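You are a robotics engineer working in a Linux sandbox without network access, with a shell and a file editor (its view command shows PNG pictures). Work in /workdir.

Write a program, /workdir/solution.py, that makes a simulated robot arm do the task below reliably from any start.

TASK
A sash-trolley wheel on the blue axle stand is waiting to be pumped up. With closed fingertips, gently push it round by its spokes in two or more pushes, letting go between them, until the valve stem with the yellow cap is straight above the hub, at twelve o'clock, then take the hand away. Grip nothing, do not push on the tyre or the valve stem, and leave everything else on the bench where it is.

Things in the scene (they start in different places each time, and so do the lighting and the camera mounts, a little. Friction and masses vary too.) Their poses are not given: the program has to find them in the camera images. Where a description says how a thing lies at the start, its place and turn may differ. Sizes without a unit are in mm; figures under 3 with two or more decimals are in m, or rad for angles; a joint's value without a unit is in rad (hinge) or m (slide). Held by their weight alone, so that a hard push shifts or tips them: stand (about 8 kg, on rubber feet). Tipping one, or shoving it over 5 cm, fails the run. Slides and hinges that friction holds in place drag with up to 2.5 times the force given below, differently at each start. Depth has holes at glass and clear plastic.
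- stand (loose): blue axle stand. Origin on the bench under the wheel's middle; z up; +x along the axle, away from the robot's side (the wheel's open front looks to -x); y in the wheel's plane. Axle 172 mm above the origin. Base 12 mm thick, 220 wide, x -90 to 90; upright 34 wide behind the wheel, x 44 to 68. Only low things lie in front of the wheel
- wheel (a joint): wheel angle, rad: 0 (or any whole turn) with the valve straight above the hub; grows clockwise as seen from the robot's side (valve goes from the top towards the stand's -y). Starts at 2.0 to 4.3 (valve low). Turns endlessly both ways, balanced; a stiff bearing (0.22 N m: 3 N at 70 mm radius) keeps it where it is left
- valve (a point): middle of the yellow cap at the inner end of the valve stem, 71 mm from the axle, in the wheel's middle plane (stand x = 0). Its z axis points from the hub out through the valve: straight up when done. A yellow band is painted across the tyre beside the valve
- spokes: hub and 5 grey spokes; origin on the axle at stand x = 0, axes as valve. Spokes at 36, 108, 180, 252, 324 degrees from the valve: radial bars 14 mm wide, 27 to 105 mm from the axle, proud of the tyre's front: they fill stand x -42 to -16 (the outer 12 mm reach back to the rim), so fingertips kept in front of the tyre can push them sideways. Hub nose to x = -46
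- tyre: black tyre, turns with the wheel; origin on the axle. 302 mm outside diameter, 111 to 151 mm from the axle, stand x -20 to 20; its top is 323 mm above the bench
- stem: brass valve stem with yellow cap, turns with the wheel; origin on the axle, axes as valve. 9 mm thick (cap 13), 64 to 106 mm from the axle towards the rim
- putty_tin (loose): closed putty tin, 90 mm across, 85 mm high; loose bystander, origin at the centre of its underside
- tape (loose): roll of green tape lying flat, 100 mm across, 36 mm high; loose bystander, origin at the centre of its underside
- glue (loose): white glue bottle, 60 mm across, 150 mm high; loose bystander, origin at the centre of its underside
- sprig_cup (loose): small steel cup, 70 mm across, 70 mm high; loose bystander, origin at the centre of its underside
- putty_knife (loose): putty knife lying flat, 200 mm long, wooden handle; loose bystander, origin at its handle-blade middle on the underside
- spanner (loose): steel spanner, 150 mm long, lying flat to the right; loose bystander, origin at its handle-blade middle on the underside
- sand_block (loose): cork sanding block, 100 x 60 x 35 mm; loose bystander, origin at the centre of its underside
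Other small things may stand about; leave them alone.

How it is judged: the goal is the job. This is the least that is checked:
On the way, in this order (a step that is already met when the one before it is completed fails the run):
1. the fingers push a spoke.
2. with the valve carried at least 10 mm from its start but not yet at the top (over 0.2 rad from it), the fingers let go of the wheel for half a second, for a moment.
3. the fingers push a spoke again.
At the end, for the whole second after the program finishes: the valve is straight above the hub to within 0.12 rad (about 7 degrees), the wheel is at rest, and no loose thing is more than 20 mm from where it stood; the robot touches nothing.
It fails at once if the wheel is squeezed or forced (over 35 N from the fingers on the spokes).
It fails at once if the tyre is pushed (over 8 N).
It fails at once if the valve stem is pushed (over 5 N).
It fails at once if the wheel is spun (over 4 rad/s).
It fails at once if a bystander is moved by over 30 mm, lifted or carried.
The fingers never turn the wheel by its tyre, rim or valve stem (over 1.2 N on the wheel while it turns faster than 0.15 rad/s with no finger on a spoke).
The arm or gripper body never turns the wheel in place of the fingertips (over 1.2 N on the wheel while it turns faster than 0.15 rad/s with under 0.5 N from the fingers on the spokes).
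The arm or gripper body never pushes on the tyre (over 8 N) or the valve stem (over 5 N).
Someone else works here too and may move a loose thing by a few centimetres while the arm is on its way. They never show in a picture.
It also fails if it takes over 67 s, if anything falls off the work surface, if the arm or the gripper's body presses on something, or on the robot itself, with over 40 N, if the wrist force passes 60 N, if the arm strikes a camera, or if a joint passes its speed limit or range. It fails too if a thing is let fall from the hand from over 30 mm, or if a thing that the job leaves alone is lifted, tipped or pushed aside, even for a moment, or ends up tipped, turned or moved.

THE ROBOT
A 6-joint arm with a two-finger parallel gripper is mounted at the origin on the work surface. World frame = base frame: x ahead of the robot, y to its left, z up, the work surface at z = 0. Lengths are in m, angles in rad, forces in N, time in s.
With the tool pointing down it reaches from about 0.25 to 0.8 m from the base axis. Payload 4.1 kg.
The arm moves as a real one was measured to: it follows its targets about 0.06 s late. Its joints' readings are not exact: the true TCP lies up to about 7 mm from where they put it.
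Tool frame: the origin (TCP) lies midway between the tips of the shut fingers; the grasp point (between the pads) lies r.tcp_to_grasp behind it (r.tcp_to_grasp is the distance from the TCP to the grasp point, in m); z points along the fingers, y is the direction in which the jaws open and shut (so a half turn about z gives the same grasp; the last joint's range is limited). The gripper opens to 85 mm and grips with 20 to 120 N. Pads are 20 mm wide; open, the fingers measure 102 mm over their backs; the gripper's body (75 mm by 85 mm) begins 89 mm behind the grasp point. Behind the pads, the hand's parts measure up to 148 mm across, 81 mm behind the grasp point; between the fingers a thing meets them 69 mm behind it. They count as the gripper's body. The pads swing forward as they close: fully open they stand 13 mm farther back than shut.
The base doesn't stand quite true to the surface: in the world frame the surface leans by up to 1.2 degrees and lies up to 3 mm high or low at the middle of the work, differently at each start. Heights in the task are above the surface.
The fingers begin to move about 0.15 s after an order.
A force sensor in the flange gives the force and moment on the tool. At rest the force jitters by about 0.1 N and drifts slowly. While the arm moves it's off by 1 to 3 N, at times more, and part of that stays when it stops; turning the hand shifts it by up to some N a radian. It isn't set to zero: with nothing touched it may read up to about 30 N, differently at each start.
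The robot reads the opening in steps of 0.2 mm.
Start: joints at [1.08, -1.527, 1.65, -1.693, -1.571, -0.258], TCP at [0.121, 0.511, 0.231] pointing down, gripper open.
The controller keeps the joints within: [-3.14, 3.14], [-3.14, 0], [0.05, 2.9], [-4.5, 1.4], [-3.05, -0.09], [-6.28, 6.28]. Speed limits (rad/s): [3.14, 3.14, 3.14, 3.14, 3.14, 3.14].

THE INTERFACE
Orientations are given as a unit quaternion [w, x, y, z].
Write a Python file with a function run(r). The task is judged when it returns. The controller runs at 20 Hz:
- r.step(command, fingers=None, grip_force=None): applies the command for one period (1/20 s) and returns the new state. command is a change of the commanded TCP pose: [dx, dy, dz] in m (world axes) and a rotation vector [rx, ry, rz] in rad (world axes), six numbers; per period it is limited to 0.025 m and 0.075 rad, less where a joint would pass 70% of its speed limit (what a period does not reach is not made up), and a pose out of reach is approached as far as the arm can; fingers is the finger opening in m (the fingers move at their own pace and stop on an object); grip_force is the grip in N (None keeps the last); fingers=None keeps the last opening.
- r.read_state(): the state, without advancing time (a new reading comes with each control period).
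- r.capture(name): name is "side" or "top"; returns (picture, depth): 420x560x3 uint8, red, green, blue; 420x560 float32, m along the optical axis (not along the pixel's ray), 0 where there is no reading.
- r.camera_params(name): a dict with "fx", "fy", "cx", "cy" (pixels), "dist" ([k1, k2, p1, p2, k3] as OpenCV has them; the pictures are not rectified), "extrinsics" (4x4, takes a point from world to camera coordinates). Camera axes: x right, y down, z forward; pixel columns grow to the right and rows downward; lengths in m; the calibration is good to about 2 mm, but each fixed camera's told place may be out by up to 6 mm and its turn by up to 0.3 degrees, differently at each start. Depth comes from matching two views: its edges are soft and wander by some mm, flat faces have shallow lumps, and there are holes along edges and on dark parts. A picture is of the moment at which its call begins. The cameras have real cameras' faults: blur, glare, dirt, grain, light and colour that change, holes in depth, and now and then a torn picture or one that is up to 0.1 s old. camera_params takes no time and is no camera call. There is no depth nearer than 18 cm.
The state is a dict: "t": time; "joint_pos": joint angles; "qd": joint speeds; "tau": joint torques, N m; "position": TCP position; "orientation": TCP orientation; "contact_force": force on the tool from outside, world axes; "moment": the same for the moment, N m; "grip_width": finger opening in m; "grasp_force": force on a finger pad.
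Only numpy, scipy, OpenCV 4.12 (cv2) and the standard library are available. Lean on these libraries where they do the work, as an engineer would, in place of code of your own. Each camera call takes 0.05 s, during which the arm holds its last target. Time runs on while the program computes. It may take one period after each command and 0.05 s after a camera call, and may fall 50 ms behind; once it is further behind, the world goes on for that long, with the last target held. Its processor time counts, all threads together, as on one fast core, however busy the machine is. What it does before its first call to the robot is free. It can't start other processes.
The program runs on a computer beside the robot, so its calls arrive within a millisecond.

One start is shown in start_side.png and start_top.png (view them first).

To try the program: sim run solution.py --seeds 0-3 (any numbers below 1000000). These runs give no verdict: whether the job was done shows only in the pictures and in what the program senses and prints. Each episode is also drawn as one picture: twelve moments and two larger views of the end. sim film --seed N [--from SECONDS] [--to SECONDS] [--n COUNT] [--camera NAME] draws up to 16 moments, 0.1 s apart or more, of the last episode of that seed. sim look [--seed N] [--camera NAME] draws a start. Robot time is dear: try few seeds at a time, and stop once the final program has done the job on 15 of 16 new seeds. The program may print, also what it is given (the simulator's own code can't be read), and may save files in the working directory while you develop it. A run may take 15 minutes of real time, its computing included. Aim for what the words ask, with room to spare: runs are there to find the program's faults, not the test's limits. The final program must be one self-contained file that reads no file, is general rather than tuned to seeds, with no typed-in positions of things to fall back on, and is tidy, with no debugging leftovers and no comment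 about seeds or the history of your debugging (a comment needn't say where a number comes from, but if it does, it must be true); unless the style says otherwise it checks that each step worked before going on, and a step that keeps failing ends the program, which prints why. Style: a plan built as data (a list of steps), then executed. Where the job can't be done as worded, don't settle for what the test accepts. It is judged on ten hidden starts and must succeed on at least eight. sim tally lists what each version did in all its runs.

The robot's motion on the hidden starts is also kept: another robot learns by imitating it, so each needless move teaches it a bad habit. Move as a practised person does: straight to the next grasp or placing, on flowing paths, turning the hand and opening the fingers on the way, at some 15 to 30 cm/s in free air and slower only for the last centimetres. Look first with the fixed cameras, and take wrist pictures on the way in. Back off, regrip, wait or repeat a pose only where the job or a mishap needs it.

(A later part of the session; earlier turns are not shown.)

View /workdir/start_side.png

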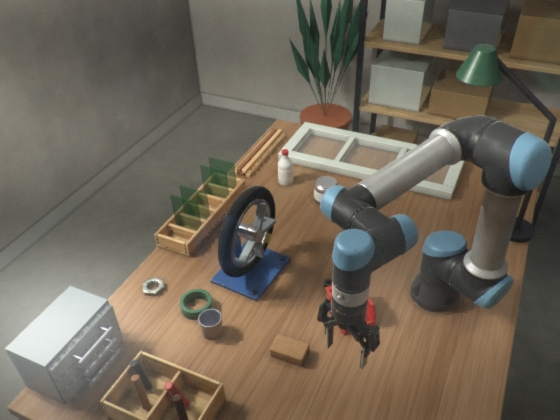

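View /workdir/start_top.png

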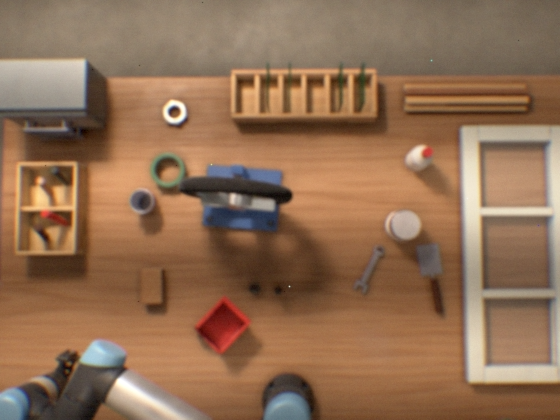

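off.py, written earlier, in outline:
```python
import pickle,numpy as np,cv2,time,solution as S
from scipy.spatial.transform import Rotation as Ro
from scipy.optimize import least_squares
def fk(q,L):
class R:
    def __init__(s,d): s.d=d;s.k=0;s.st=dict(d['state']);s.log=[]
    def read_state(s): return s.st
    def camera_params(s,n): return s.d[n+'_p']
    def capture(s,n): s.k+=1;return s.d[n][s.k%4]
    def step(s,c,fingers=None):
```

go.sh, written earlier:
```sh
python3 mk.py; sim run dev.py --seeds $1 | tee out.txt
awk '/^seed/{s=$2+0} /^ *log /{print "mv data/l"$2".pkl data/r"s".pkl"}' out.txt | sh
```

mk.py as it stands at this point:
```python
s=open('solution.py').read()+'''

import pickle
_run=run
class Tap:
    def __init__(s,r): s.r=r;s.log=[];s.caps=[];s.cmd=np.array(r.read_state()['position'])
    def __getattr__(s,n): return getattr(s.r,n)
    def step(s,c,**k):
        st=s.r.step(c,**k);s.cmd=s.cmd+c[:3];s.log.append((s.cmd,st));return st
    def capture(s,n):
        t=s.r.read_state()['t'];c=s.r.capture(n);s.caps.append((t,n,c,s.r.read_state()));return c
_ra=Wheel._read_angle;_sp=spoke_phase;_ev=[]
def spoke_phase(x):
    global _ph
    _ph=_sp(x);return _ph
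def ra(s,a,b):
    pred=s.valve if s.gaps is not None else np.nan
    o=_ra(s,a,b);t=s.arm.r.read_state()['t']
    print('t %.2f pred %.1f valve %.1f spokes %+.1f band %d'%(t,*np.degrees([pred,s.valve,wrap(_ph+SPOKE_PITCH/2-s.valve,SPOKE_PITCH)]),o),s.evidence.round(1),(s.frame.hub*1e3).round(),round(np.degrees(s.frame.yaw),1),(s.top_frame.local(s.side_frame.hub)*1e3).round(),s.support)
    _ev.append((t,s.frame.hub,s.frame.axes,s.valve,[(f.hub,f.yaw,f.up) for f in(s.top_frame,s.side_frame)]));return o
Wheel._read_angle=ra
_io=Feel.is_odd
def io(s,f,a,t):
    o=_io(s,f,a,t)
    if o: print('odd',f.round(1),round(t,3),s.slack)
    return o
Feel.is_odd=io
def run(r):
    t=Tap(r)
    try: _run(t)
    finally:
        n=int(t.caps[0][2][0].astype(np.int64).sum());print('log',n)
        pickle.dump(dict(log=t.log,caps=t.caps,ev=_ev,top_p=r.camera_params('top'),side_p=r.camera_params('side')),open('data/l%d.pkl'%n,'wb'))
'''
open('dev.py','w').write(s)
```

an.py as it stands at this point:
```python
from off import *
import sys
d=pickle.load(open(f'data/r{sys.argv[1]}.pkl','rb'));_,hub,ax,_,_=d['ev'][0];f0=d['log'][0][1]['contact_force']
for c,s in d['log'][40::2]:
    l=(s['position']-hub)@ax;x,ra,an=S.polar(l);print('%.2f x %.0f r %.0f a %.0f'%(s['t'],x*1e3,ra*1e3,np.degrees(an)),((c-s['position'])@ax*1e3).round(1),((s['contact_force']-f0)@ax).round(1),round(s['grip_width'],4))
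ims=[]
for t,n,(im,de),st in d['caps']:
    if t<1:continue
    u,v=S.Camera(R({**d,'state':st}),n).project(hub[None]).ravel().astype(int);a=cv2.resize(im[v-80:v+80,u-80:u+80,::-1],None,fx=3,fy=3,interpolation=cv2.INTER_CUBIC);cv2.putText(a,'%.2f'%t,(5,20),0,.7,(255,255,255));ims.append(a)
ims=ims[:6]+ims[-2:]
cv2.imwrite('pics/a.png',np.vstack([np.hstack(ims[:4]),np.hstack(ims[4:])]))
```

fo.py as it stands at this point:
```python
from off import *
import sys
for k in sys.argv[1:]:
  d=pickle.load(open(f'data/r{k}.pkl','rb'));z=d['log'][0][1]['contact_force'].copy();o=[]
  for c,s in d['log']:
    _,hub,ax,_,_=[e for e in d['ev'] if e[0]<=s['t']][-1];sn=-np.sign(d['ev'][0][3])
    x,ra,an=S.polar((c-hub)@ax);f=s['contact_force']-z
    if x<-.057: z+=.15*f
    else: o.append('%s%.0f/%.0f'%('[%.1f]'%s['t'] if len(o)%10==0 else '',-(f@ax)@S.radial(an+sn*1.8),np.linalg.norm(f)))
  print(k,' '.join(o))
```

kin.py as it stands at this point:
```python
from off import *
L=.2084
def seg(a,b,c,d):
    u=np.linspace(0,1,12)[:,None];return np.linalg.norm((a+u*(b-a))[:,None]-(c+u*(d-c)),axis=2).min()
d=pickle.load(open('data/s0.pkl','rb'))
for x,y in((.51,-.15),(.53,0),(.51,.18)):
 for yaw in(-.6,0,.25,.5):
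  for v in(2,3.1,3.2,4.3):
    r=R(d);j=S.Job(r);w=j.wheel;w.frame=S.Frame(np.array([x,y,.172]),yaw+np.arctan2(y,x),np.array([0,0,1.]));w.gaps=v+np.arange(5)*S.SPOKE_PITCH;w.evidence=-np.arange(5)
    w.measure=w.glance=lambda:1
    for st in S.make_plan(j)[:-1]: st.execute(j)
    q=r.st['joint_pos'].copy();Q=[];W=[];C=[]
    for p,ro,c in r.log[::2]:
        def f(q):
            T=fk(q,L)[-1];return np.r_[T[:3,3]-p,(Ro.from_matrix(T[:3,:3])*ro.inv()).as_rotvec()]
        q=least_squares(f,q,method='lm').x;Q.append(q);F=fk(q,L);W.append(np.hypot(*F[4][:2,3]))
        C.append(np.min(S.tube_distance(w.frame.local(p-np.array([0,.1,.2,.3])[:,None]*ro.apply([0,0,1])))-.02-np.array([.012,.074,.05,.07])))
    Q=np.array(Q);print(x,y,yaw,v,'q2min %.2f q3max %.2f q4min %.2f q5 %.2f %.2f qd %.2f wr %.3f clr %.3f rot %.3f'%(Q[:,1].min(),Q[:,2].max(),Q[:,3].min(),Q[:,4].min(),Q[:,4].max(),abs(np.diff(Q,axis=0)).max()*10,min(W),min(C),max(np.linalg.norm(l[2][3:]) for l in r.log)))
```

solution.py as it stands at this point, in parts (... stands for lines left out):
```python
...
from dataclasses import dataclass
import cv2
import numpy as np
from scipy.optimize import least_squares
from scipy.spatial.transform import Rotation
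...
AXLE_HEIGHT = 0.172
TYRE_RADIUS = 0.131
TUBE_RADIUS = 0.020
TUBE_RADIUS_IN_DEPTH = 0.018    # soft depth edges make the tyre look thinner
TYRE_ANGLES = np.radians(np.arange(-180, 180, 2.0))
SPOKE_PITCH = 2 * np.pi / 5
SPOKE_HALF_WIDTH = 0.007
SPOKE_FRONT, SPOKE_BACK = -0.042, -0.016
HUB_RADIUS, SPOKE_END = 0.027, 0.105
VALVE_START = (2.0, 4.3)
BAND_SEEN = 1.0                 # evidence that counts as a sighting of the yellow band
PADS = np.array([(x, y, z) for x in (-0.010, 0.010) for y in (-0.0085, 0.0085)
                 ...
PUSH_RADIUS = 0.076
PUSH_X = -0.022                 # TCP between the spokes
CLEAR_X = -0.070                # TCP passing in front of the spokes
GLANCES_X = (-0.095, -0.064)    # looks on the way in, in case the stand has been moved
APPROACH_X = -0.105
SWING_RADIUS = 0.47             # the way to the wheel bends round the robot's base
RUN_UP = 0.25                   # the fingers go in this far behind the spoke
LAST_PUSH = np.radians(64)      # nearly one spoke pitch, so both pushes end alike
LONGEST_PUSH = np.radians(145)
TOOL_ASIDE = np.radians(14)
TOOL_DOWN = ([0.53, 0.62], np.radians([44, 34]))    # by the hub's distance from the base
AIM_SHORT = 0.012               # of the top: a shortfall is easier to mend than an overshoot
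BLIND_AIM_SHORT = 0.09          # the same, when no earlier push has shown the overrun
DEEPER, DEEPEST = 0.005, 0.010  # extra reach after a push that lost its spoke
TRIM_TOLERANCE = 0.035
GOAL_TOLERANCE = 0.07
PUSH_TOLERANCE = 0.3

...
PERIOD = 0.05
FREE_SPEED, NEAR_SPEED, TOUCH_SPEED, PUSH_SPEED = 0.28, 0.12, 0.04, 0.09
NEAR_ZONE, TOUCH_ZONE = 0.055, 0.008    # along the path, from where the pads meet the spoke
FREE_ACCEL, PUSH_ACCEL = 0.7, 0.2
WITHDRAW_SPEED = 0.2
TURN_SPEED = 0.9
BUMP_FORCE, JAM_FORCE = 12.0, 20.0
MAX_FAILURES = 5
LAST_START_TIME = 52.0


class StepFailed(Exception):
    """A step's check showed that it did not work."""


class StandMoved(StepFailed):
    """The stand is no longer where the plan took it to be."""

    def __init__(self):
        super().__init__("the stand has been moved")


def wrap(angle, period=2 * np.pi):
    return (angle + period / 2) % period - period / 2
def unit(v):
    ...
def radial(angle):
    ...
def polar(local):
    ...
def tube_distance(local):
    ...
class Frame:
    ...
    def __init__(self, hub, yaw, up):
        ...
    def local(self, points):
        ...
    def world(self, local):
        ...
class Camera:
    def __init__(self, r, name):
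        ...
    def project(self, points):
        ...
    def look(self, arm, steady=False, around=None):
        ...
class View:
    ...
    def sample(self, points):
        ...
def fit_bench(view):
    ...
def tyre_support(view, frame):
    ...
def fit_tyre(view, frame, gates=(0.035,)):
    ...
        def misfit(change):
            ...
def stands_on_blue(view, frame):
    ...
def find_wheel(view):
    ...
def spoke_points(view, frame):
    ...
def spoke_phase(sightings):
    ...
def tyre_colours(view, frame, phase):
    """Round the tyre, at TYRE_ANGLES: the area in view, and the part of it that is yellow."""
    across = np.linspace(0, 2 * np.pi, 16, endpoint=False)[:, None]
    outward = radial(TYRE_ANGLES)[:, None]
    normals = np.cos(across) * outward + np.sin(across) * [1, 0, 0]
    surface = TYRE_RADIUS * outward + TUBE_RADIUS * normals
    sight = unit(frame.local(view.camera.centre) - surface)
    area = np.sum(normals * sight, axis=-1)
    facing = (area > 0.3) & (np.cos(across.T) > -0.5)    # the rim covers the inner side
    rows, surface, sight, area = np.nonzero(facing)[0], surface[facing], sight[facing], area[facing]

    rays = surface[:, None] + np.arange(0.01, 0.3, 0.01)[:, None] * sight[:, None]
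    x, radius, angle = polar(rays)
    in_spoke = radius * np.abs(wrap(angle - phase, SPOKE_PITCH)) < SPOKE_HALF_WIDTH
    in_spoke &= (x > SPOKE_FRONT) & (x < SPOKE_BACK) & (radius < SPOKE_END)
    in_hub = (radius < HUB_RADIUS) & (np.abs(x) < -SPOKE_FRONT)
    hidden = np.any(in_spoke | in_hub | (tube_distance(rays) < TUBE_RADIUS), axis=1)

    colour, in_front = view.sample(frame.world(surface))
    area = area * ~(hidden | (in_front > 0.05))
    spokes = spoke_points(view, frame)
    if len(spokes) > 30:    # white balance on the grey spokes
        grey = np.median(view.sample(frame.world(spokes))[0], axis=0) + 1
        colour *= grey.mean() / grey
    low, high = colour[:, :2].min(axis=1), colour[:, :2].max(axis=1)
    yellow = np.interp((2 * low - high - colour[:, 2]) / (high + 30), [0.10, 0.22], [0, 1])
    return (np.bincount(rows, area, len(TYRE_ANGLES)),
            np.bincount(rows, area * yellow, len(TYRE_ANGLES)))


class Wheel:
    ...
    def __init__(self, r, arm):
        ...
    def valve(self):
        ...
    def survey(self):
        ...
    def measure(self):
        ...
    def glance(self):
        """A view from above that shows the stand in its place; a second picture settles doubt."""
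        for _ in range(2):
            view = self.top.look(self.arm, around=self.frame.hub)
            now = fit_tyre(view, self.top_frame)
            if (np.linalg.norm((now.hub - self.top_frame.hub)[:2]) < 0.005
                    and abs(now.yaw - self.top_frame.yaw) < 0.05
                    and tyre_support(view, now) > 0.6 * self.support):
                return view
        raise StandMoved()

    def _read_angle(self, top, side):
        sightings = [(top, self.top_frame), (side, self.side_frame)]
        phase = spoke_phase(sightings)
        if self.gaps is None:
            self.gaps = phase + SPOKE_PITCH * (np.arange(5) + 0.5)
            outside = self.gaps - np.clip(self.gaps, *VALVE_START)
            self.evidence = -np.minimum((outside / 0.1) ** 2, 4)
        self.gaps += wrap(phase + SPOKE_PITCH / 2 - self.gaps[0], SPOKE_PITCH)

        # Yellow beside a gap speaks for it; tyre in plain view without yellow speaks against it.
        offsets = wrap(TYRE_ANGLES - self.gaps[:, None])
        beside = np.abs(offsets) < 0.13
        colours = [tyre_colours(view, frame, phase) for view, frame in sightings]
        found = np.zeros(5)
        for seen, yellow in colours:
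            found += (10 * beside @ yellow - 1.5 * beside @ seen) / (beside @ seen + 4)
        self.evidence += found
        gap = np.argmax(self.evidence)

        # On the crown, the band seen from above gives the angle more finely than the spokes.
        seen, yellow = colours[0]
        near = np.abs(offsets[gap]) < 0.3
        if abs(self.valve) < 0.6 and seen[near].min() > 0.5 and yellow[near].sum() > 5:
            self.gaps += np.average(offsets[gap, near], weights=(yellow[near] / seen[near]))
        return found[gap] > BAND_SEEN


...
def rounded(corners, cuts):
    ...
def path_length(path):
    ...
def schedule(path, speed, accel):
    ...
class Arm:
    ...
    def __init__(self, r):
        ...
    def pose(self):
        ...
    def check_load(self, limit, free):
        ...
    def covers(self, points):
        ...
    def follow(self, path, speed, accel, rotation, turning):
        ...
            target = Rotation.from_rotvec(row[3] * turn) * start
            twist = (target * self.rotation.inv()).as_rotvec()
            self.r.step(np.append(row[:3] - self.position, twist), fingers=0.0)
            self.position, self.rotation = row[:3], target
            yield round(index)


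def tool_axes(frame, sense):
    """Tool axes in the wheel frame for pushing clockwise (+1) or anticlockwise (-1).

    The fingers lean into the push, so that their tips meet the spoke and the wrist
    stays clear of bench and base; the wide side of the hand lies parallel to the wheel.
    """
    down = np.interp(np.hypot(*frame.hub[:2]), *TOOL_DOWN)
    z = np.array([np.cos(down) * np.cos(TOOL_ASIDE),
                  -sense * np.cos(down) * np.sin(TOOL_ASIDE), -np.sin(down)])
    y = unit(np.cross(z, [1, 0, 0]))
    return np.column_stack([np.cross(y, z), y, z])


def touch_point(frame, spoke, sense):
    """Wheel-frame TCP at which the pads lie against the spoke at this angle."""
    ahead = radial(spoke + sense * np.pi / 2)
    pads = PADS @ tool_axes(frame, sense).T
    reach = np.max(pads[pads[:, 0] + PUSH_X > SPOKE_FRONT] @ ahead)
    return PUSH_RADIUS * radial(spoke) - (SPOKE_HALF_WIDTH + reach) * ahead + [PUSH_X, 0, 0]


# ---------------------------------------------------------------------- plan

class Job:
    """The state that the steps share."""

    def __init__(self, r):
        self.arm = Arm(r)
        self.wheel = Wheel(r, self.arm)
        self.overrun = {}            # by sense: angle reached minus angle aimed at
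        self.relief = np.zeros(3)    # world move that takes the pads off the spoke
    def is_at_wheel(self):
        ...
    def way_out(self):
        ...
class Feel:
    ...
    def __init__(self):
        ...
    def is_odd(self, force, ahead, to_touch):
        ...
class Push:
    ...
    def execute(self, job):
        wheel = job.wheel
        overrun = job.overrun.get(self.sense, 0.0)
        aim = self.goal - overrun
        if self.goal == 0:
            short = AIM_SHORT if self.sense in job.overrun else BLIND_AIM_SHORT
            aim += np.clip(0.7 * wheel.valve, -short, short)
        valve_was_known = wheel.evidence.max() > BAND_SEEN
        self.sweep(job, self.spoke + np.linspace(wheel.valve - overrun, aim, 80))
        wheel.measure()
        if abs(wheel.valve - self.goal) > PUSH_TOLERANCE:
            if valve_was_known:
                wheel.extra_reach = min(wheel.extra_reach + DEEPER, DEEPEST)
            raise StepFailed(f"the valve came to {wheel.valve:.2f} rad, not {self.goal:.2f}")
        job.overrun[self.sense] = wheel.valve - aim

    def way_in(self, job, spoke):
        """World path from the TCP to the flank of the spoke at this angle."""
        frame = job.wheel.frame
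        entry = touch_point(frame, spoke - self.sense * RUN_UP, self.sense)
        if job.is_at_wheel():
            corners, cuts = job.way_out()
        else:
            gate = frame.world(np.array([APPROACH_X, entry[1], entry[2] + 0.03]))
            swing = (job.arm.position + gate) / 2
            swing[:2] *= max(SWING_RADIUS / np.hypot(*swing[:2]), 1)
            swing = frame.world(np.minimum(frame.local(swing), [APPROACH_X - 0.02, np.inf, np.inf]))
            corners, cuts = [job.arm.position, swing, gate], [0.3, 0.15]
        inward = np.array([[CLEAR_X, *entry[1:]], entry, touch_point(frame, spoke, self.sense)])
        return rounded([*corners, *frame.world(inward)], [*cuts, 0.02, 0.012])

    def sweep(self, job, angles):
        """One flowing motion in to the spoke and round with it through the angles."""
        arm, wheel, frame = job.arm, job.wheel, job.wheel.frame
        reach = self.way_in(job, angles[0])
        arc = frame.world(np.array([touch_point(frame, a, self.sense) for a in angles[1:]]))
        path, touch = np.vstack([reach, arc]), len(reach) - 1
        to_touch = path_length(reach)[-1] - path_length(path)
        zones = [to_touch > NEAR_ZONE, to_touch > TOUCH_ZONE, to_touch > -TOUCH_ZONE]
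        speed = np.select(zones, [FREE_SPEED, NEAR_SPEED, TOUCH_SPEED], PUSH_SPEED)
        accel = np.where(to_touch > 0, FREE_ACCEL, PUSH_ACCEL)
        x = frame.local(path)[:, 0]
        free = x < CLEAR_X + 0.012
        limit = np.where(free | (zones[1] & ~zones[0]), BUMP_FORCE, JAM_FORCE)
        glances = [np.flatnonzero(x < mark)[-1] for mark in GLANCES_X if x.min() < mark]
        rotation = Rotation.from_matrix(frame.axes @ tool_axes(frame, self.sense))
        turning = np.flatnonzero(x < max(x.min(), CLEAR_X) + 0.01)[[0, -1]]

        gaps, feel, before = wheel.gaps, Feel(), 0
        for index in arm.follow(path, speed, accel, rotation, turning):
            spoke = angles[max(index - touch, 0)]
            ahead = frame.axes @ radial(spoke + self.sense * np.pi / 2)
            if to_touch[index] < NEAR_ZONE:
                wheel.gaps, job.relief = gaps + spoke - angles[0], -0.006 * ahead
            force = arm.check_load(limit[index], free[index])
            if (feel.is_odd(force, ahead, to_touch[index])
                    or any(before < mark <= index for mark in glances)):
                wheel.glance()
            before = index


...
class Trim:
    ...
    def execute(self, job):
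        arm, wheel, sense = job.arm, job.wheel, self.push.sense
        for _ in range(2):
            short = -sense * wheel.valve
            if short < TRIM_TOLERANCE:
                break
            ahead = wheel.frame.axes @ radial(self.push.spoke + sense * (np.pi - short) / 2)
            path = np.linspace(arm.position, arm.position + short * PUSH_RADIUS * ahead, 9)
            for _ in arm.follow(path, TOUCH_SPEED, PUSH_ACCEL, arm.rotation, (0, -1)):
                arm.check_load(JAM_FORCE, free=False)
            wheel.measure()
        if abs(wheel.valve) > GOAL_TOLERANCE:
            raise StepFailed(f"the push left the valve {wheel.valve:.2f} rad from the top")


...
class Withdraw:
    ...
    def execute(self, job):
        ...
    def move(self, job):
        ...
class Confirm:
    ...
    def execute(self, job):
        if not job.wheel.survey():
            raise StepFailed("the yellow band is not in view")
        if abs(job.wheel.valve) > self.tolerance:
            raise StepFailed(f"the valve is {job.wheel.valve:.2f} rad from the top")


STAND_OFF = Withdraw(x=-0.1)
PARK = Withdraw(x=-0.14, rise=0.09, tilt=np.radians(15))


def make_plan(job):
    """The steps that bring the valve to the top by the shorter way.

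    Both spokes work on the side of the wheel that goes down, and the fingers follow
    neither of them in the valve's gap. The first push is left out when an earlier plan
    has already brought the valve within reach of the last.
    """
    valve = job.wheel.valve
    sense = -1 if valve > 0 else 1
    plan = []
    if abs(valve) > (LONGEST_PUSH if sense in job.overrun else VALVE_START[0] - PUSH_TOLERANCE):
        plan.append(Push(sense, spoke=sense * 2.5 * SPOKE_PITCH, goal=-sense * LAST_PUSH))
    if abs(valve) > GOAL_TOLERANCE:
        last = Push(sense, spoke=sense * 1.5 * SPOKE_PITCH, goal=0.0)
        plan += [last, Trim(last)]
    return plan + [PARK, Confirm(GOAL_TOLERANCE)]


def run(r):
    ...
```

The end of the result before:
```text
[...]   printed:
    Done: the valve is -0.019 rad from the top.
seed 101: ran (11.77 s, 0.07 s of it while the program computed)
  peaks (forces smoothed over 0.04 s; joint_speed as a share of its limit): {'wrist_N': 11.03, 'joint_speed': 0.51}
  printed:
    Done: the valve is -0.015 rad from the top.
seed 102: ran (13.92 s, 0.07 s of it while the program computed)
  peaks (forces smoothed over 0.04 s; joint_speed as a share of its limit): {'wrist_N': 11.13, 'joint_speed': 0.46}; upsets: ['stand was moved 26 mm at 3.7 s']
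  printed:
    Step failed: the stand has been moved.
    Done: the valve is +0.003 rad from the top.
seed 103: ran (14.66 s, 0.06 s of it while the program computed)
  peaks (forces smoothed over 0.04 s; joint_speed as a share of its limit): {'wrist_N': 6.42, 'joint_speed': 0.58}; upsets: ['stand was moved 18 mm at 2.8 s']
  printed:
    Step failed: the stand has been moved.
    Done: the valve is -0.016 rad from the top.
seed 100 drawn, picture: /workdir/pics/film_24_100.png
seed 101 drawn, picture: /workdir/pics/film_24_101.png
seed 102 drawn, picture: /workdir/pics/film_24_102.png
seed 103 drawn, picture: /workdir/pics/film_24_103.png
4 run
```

```bash
cd /workdir; sed -i 's/        self.evidence += found/        self.evidence = np.clip(self.evidence, -4, 2) + found    # a fresh sighting outweighs old/' solution.py
sed -i 's/caps=t.caps,/caps=t.caps[:26],/' mk.py; sh go.sh 102-103;  python3 an.py 102 | sed -n 5,50p | cut -c1-26 | paste - - -; python3 an.py 103 | sed -n 1,50p | cut -c1-26 | paste - - -
```

```text
seed 102: ran (14.37 s, 0.17 s of it while the program computed)
  peaks (forces smoothed over 0.04 s; joint_speed as a share of its limit): {'wrist_N': 11.01, 'joint_speed': 0.46}; upsets: ['stand was moved 26 mm at 3.7 s']
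  printed:
    t 0.35 pred nan valve 124.5 spokes +0.0 band 0 [-6.4  0.  -1.2 -5.3 -6.7] [509. -92. 173.] -35.6 [  4. -16.  -6.] 1480
    odd [-6.3 -7.   4.5] -0.017 0
    Step failed: the stand has been moved.
    t 4.90 pred 113.0 valve 122.5 spokes -0.0 band 1 [-5.2  6.2 -2.3 -5.3 -6.7] [484. -85. 175.] -34.5 [  4. -18.   2.] 1118
    t 8.05 pred 64.0 valve 69.0 spokes +0.0 band 1 [-6.7  5.1 -3.5 -5.2 -5.3] [484. -85. 175.] -34.5 [  4. -18.   2.] 1118
    t 11.10 pred 0.7 valve 2.1 spokes -1.6 band 1 [-5.5 16.  -3.7 -5.1 -5.2] [484. -85. 175.] -34.5 [  4. -18.   2.] 1118
    t 11.45 pred 2.1 valve -0.2 spokes -2.8 band 1 [-5.3 15.6 -4.3 -5.2 -5.2] [484. -85. 175.] -34.5 [  4. -18.   2.] 1118
    t 13.00 pred -0.2 valve -1.0 spokes +0.0 band 1 [-5.5 16.8 -5.6 -5.1 -5.2] [484. -86. 174.] -35.0 [  4. -16.  -1.] 1332
    Done: the valve is -0.018 rad from the top.
    log 66626969
seed 103: ran (15.91 s, 0.16 s of it while the program computed)
  peaks (forces smoothed over 0.04 s; joint_speed as a share of its limit): {'wrist_N': 6.37, 'joint_speed': 0.58}; upsets: ['stand was moved 18 mm at 2.8 s']
  printed:
    t 0.35 pred nan valve 126.0 spokes +0.0 band 0 [-5.2  0.   0.  -5.3 -6.6] [509.  78. 170.] 35.4 [-6. -0.  5.] 1641
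    Step failed: the stand has been moved.
    t 3.26 pred 126.0 valve 126.5 spokes +0.0 band 0 [-5.2  0.   0.  -5.3 -6.6] [509.  59. 170.] 34.9 [-6.  1.  6.] 1627
    t 5.86 pred 64.0 valve 142.5 spokes +0.0 band 0 [-6.6 -0.7  0.3 -4.  -5.3] [509.  59. 170.] 34.9 [-6.  1.  6.] 1627
    Step failed: the valve came to 2.49 rad, not 1.12.
    t 7.01 pred 142.5 valve 142.0 spokes -0.0 band 0 [-6.6 -1.3  0.6 -4.  -5.3] [509.  59. 170.] 34.9 [-6.  1.  5.] 1632
    t 9.96 pred 64.0 valve 70.5 spokes +0.0 band 1 [-5.3 -3.9  2.9 -4.4 -4. ] [509.  59. 170.] 34.9 [-6.  1.  5.] 1632
    t 13.06 pred 0.7 valve -1.2 spokes +0.7 band 1 [-4.  -5.4 16.3 -4.6 -4.5] [509.  59. 170.] 34.9 [-6.  1.  5.] 1632
    t 14.61 pred -1.2 valve -1.3 spokes +0.3 band 1 [-4.  -5.5 16.7 -4.7 -4.5] [508.  60. 170.] 35.1 [-5.  3.  5.] 1661
    Done: the valve is -0.022 rad from the top.
    log 87902350
seed 102 drawn, picture: /workdir/pics/film_26_102.png
seed 103 drawn, picture: /workdir/pics/film_26_103.png
2 run
2.80 x -169 r 127 a -43 [1	2.90 x -146 r 116 a -38 [1	3.00 x -123 r 107 a -32 [1
3.10 x -101 r 97 a -27 [10	3.25 x -83 r 87 a -26 [ 6.	3.35 x -73 r 81 a -27 [ 6.
3.50 x -61 r 78 a -28 [ 6.	3.60 x -49 r 78 a -28 [ 6.	3.70 x -37 r 78 a -28 [ 6.
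3.80 x -26 r 78 a -30 [ 3.	3.90 x -22 r 77 a -35 [ 0.	4.00 x -22 r 77 a -39 [-0.
4.10 x -22 r 78 a -42 [-0.	4.20 x -22 r 78 a -45 [-0.	4.30 x -22 r 78 a -48 [-0.
4.40 x -22 r 78 a -51 [-0.	4.95 x -22 r 77 a -55 [-0.	5.05 x -24 r 78 a -54 [-2.
5.15 x -29 r 81 a -48 [-5.	5.25 x -40 r 88 a -41 [-8.	5.35 x -56 r 99 a -33 [-10
5.45 x -73 r 111 a -26 [-7	5.55 x -84 r 121 a -23 [-5	5.65 x -92 r 124 a -21 [-2
5.75 x -95 r 118 a -20 [-0	5.85 x -96 r 103 a -21 [  	5.95 x -94 r 86 a -22 [ 3.
6.10 x -86 r 77 a -23 [ 6.	6.20 x -74 r 75 a -23 [ 6.	6.30 x -62 r 75 a -23 [ 6.
6.40 x -52 r 75 a -25 [ 3.	6.50 x -48 r 73 a -31 [ 0.	6.60 x -48 r 73 a -35 [-0.
6.70 x -48 r 73 a -38 [-0.	6.80 x -48 r 72 a -41 [-0.	6.90 x -48 r 72 a -44 [-0.
7.00 x -48 r 72 a -47 [-0.	7.10 x -48 r 71 a -53 [-0.	7.20 x -48 r 70 a -59 [-0.
7.30 x -48 r 69 a -66 [-0.	7.40 x -48 r 69 a -74 [-0.	7.50 x -48 r 68 a -81 [-0.
7.60 x -48 r 68 a -88 [-0.	7.70 x -48 r 68 a -94 [-0.	7.80 x -48 r 68 a -99 [-0.
7.90 x -48 r 68 a -101 [-0		
2.40 x -105 r 125 a -41 [ 	2.50 x -98 r 107 a -32 [  	2.65 x -87 r 93 a -26 [ 6.
2.75 x -77 r 83 a -25 [ 5.	3.31 x -65 r 79 a -26 [-0.	3.41 x -68 r 81 a -25 [-2.
3.51 x -74 r 85 a -22 [-4.	3.61 x -80 r 86 a -19 [-1.	3.71 x -79 r 79 a -17 [ 3.
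3.86 x -70 r 74 a -16 [ 6.	3.96 x -58 r 73 a -15 [ 6.	4.06 x -46 r 73 a -16 [ 6.
4.16 x -36 r 72 a -18 [ 3.	4.26 x -33 r 70 a -24 [ 0.	4.36 x -33 r 70 a -28 [-0.
4.46 x -33 r 69 a -31 [-0.	4.56 x -33 r 69 a -34 [-0.	4.66 x -33 r 68 a -37 [-0.
4.76 x -33 r 67 a -41 [-0.	4.86 x -33 r 66 a -47 [-0.	4.96 x -32 r 65 a -54 [-0.
5.06 x -32 r 64 a -62 [-0.	5.16 x -32 r 63 a -70 [-0.	5.26 x -32 r 63 a -78 [-0.
5.36 x -32 r 62 a -86 [-0.	5.46 x -32 r 63 a -94 [-0.	5.56 x -32 r 63 a -99 [-0.
5.66 x -32 r 63 a -103 [-0	5.76 x -32 r 63 a -105 [-0	5.96 x -33 r 63 a -104 [-1
6.06 x -36 r 63 a -100 [-3	6.16 x -44 r 61 a -90 [-7.	6.26 x -57 r 59 a -78 [-7.
6.36 x -71 r 61 a -64 [-8.	6.46 x -88 r 63 a -56 [-8.	6.56 x -102 r 64 a -55 [-5
6.66 x -109 r 64 a -55 [-1	7.11 x -110 r 63 a -54 [ 0	7.21 x -107 r 62 a -49 [ 2
7.36 x -102 r 61 a -38 [ 4	7.46 x -94 r 64 a -21 [ 5.	7.56 x -84 r 71 a -7 [ 6.8
7.71 x -70 r 76 a -1 [ 5.1	7.81 x -60 r 77 a 0 [6.8 0	7.91 x -48 r 77 a 0 [ 6.8 
8.01 x -37 r 76 a -1 [ 3.9	8.11 x -33 r 74 a -7 [ 0.4	8.21 x -33 r 74 a -10 [-0.
8.31 x -32 r 73 a -13 [-0.	8.41 x -33 r 73 a -16 [ 0.
```

```bash
cd /workdir; sed -i 's/ims=ims\[:6\]+ims\[-2:\]/ims=ims[1:3]+ims[4:5]+ims[7:8]+ims[12:14]+ims[15:17]/' an.py; python3 an.py 102 | sed -n 10,26p; python3 fo.py 102
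```

View /workdir/pics/a.png

```text
3.35 x -73 r 81 a -27 [ 6.2  0.  -2.2] [-0.1  0.3  0.1] 0.0
3.50 x -61 r 78 a -28 [ 6.7 -0.1 -0.3] [-0.9  0.9  0.2] 0.0
3.60 x -49 r 78 a -28 [ 6.8 -0.1 -0. ] [0.7 0.8 0. ] 0.0
3.70 x -37 r 78 a -28 [ 6.7  0.2 -0.2] [ 0.3 -0.6  0.3] 0.0
3.80 x -26 r 78 a -30 [ 3.5  3.3 -2.5] [2.  0.5 1.3] 0.0
3.90 x -22 r 77 a -35 [ 0.2  2.7 -1.8] [ 2.1  0.5 -0.5] 0.0
4.00 x -22 r 77 a -39 [-0.   1.8 -1.1] [ 1.1 -0.5  0.1] 0.0
4.10 x -22 r 78 a -42 [-0.   1.7 -1.3] [ 1.4 -0.4  0.7] 0.0
4.20 x -22 r 78 a -45 [-0.   1.5 -1.6] [0.4 0.3 1.3] 0.0
4.30 x -22 r 78 a -48 [-0.   1.5 -1.7] [0.5 0.2 1.1] 0.0
4.40 x -22 r 78 a -51 [-0.   1.9 -2.5] [ 1.3 -0.5  2. ] -0.0
4.95 x -22 r 77 a -55 [-0.8  0.2  0.7] [ 2.  -4.   1.2] -0.0
5.05 x -24 r 78 a -54 [-2.  -0.8  4.1] [ 2.  -0.4 -2.7] -0.0
5.15 x -29 r 81 a -48 [-5.1 -1.7  6.8] [1.6 0.6 0.1] -0.0
5.25 x -40 r 88 a -41 [-8.6 -2.1  8.9] [ 3.   0.1 -1.5] 0.0
5.35 x -56 r 99 a -33 [-10.   -2.4  10.1] [0.9 0.9 0.2] 0.0
5.45 x -73 r 111 a -26 [-7.5 -1.9  7.1] [-0.4  1.   2.1] 0.0
102 [3.5]-1/1 -1/1 -1/1 -2/2 0/1 0/1 -0/2 0/2 -1/3 -1/2 [4.0]-0/1 0/1 0/1 0/1 0/1 -1/2 0/1 -0/1 1/2 8/10 [5.0]2/4 -3/5 -3/4 -2/2 -1/2 -1/3 -2/4 -3/3 -1/2 -2/2 [5.5]0/2 -0/2 -1/2 1/1 1/2 0/1 1/3 -0/1 0/2 -0/2 [6.5]-1/1 -0/2 -1/1 -0/1 1/1 -0/0 -0/1 1/1 9/11 7/8 [7.0]6/8 8/9 7/9 6/9 5/8 6/9 5/8 6/10 6/10 5/11 [7.5]5/11 5/10 4/9 4/9 4/9 5/10 6/10 5/9 6/10 4/7 [8.2]-0/3 -1/2 -2/3 -0/2 -1/2 -0/2 -2/2 0/1 0/1 1/2 [9.2]1/2 2/3 1/2 2/2 1/2 -1/1 -1/2 1/2 0/0 -0/1 [9.7]9/10 7/8 6/7 6/7 8/9 7/9 6/9 7/9 6/9 5/8 [10.2]5/9 6/10 7/10 5/9 5/10 5/9 6/10 7/12 7/12 5/10 [10.7]6/12 5/10 6/10 5/10 6/10 6/10 6/9 7/9 7/9 8/10 [11.2]7/10 7/9 7/9 5/7 1/3 -1/2 -0/2 -1/2 -1/1 -2/2 [11.8]-2/2
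```

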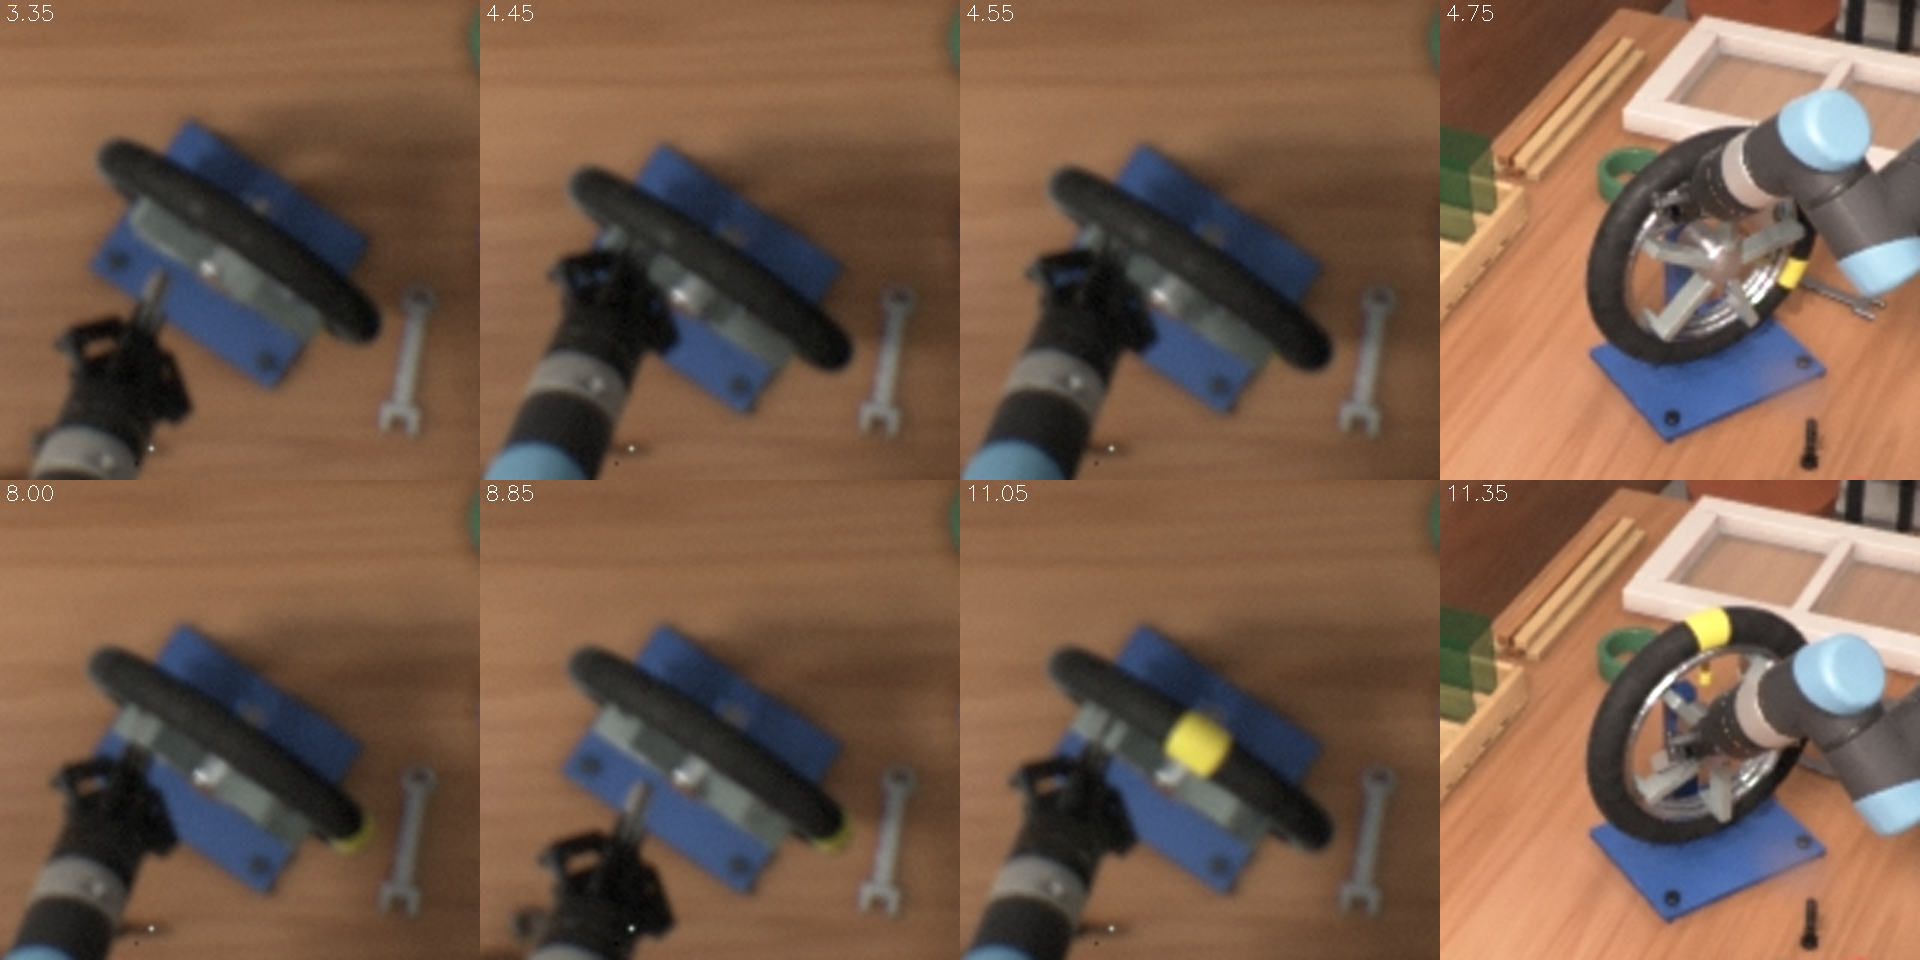

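```bash
cd /workdir; cat > v4.py <<'E'
from off import *
import glob,importlib,types
def load(k):
    d=pickle.load(open(f'data/r{k}.pkl','rb'));c=d['caps']
    return {**d,'state':c[0][3],'top':[c[i][2] for i in(0,0,1,2)],'side':[c[i][2] for i in(3,4,5,5)]}
ks=[*range(12),102,103];D={k:load(k) for k in ks};ims=[]
src=open('solution.py').read()
for a,b in((0.3,-0.5),(0.15,-0.5),(0.15,-0.75),(0.3,-0.75)):
    import sys;M=types.ModuleType('M');sys.modules['M']=M;exec(src.replace('(area > 0.3) & (np.cos(across.T) > -0.5)',f'(area > {a}) & (np.cos(across.T) > {b})'),M.__dict__);o=[]
    for k in ks:
        j=M.Job(R(D[k]));j.wheel.survey();o.append('%d:%.1f/%.1f'%(k,*j.wheel.evidence[1:3]))
    print(a,b,*o)
for k in(3,9,102,103):
    d=D[k];col=[]
    for n in('side','top'):
        u,v=S.Camera(R(d),n).project(d['ev'][0][1][None]).ravel().astype(int);col.append(cv2.resize(d[n][0][0][v-62:v+62,u-62:u+62,::-1],None,fx=4,fy=4,interpolation=cv2.INTER_CUBIC))
    ims.append(np.vstack(col))
cv2.imwrite('pics/a.png',np.hstack(ims))
E
python3 v4.py
```

View /workdir/pics/a.png

```text
0.3 -0.5 0:-1.4/5.8 1:-1.2/2.7 2:-1.1/2.3 3:0.0/0.0 4:5.1/-0.8 5:2.5/-0.8 6:3.1/-1.2 7:-1.0/4.9 8:4.0/-0.9 9:0.9/-0.9 10:6.3/-1.2 11:2.6/-1.1 102:0.0/-1.2 103:0.0/0.0
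0.15 -0.5 0:-1.9/5.7 1:-1.5/2.8 2:-1.1/1.9 3:0.0/-0.2 4:5.1/-0.9 5:2.5/-1.0 6:3.1/-1.5 7:-1.0/4.0 8:4.0/-1.0 9:0.8/-1.2 10:6.4/-1.2 11:2.6/-1.4 102:0.0/-1.2 103:0.0/0.6
0.15 -0.75 0:-2.2/6.5 1:-1.7/2.4 2:-1.2/2.4 3:0.0/-0.4 4:5.9/-0.8 5:2.9/-1.1 6:2.6/-1.6 7:-1.2/3.5 8:4.6/-1.4 9:-0.1/-1.6 10:6.4/-1.3 11:2.1/-1.4 102:0.0/-1.2 103:0.0/1.3
0.3 -0.75 0:-1.9/6.5 1:-1.4/2.3 2:-1.2/2.8 3:0.0/0.0 4:5.9/-0.8 5:2.9/-1.0 6:2.7/-1.3 7:-1.2/4.1 8:4.6/-1.4 9:-0.1/-1.5 10:6.4/-1.3 11:2.6/-1.1 102:0.0/-1.2 103:0.0/1.1
```

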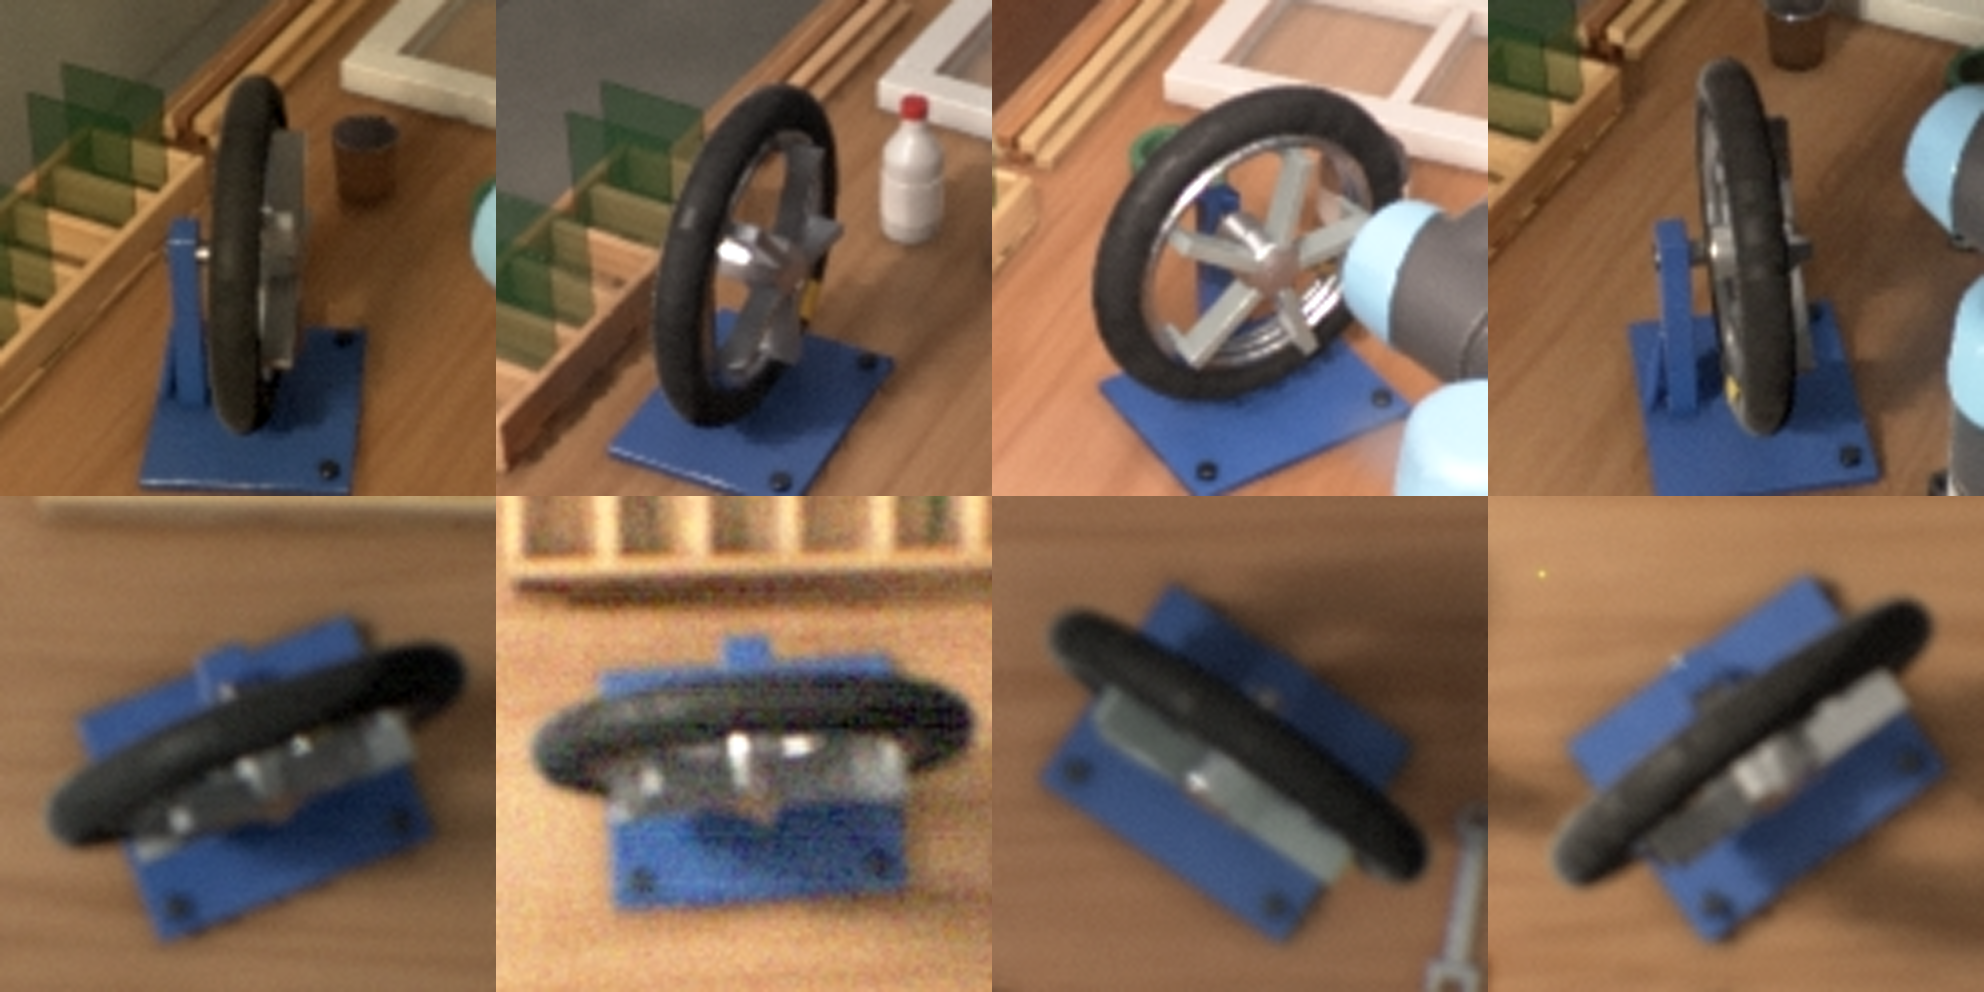

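```bash
cd /workdir; python3 - <<'E'
s=open('solution.py').read()
def rep(a,b):
    global s
    assert a in s,a
    s=s.replace(a,b)
def between(a,b,new):
    global s
    s=s[:s.index(a)]+new+s[s.index(b):]
rep('(area > 0.3) & (np.cos(across.T) > -0.5)','(area > 0.15) & (np.cos(across.T) > -0.75)')
between('LONGEST_PUSH =','AIM_SHORT = 0.012','''LONGEST_LAST_PUSH = np.radians(97)
TOOL_DOWN, TOOL_ASIDE = np.radians([32, 14])    # the lean preferred where there is room
WRIST_BEHIND_TCP = 0.308
WRIST_ROOM = 0.21               # wanted between the wrist and the base axis
''')
rep('(LONGEST_PUSH if sense in job.overrun else VALVE_START[0] - PUSH_TOLERANCE)','LONGEST_LAST_PUSH')
between('def tool_axes','# ---------------------------------------------------------------------- plan','''def tool_axes(frame, sense):
    """Tool axes in the wheel frame for pushing clockwise (+1) or anticlockwise (-1).

    The fingers lean into the push, so that their tips meet the spoke, and lean more
    where the wrist would crowd the base. The hand's wide side lies parallel to the wheel.
    """
    down, aside = np.radians(np.mgrid[28:48:2, 6:34:2].reshape(2, -1))
    leans = np.column_stack([np.cos(down) * np.cos(aside),
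                             -sense * np.cos(down) * np.sin(aside), -np.sin(down)])
    tips = np.array([[APPROACH_X, sense * 0.03, 0], [APPROACH_X, -sense * 0.06, 0]])
    wrists = frame.world(tips[:, None] - WRIST_BEHIND_TCP * leans)
    crowding = np.maximum(WRIST_ROOM - np.linalg.norm(wrists[..., :2], axis=2).min(axis=0), 0)
    z = leans[np.argmin((down - TOOL_DOWN) ** 2 + (aside - TOOL_ASIDE) ** 2 + (10 * crowding) ** 2)]
    y = unit(np.cross(z, [1, 0, 0]))
    return np.column_stack([np.cross(y, z), y, z])


def touch_point(tool, spoke, sense):
    """Wheel-frame TCP at which the pads, with these tool axes, lie against a spoke."""
    ahead = radial(spoke + sense * np.pi / 2)
    pads = PADS @ tool.T
    reach = np.max(pads[pads[:, 0] + PUSH_X > SPOKE_FRONT] @ ahead)
    return PUSH_RADIUS * radial(spoke) - (SPOKE_HALF_WIDTH + reach) * ahead + [PUSH_X, 0, 0]


''')
rep('touch_point(frame,','touch_point(tool,')
rep('def way_in(self, job, spoke)','def way_in(self, job, tool, spoke)')
rep('        reach = self.way_in(job, angles[0])','        tool = tool_axes(frame, self.sense)\n        reach = self.way_in(job, tool, angles[0])')
rep('frame.axes @ tool_axes(frame, self.sense)','frame.axes @ tool')
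rep('''if x.min() < mark]
''','''if x.min() < mark]
        glances.append(np.argmax(to_touch < TOUCH_ZONE))
''')
rep('''    """A step's check showed that it did not work."""


class StandMoved(StepFailed):
    """The stand is no longer where the plan took it to be."""

    def __init__(self):
        super().__init__("the stand has been moved")
''','''    """A step's check showed that it did not work."""


class PlanOutdated(StepFailed):
    """The stand or the valve is not where the plan took it to be; the hand need not back off."""
''')
rep('raise StandMoved()','raise PlanOutdated("the stand has been moved")')
rep('StandMoved','PlanOutdated')
rep('StepFailed(f"the valve came','PlanOutdated(f"the valve came')
rep('StepFailed(f"the push left','PlanOutdated(f"the push left')
rep('PARK = Withdraw(x=-0.14,','PARK = Withdraw(x=-0.13,')
open('solution.py','w').write(s)
k=open('kin.py').read().replace('((.51,-.15),(.53,0),(.51,.18))','((.47,-.15),(.48,0),(.48,.18),(.68,0))').replace('(-.6,0,.25,.5)','(-.6,-.25,0,.25,.55)').replace("max(np.linalg.norm(l[2][3:]) for l in r.log))","np.degrees(np.arccos(S.tool_axes(w.frame,-np.sign(S.wrap(v)))[0,2])))")
open('kin.py','w').write(k)
E
awk 'length>100' solution.py; python3 kin.py | awk '{print $1,$2,$3,$4,"q3",$8,"qd",$15,"wr",$17,"q2",$6,"clr",$19,"q5",$12,$13,"tilt",$21}' > k.txt; sort -k8 -r k.txt| head -6; echo; sort -k6 -r k.txt | head -2;  sort -k10 k.txt | head -4; sort -k17 -g -r k.txt | head -2; sort -k19 -r k.txt | head -3
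```

```text
0.48 0 0.55 3.2 q3 2.50 qd 6.20 wr 0.133 q2 -2.83 clr 0.008 q5 -1.58 -0.63 tilt 36.430
0.47 -0.15 0.55 3.2 q3 2.52 qd 5.41 wr 0.133 q2 -2.90 clr 0.010 q5 -1.62 -0.59 tilt 34.818
0.47 -0.15 0.55 4.3 q3 2.33 qd 5.04 wr 0.133 q2 -3.50 clr 0.010 q5 -2.10 -0.97 tilt 34.818
0.47 -0.15 0.55 2 q3 2.54 qd 3.13 wr 0.144 q2 -2.70 clr 0.011 q5 -1.57 -0.59 tilt 34.628
0.48 0 0.55 2 q3 2.55 qd 3.04 wr 0.160 q2 -2.62 clr 0.011 q5 -1.57 -0.60 tilt 34.628
0.48 0 0.55 4.3 q3 2.50 qd 2.83 wr 0.151 q2 -2.69 clr 0.008 q5 -1.57 -0.63 tilt 36.430

0.48 0 -0.25 3.2 q3 2.73 qd 2.03 wr 0.222 q2 -2.33 clr 0.005 q5 -2.34 -1.57 tilt 39.219
0.48 0 -0.25 4.3 q3 2.73 qd 2.01 wr 0.222 q2 -2.34 clr 0.006 q5 -2.21 -1.57 tilt 39.219
0.48 0 0.55 3.2 q3 2.50 qd 6.20 wr 0.133 q2 -2.83 clr 0.008 q5 -1.58 -0.63 tilt 36.430
0.47 -0.15 0.55 3.2 q3 2.52 qd 5.41 wr 0.133 q2 -2.90 clr 0.010 q5 -1.62 -0.59 tilt 34.818
0.47 -0.15 0.55 4.3 q3 2.33 qd 5.04 wr 0.133 q2 -3.50 clr 0.010 q5 -2.10 -0.97 tilt 34.818
0.47 -0.15 0.55 2 q3 2.54 qd 3.13 wr 0.144 q2 -2.70 clr 0.011 q5 -1.57 -0.59 tilt 34.628
0.68 0 0.55 3.1 q3 2.23 qd 1.29 wr 0.325 q2 -2.04 clr 0.010 q5 -1.57 -0.56 tilt 34.628
0.68 0 0.55 2 q3 2.23 qd 1.29 wr 0.313 q2 -2.07 clr 0.011 q5 -1.57 -0.56 tilt 34.628
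0.48 0 0.25 4.3 q3 2.60 qd 1.39 wr 0.186 q2 -2.50 clr -0.013 q5 -1.75 -1.28 tilt 53.907
0.48 0 0.25 3.2 q3 2.60 qd 1.29 wr 0.195 q2 -2.44 clr -0.013 q5 -1.82 -1.35 tilt 53.907
0.48 0 -0.25 3.1 q3 2.60 qd 1.72 wr 0.185 q2 -2.55 clr -0.013 q5 -1.57 -0.83 tilt 53.907
```

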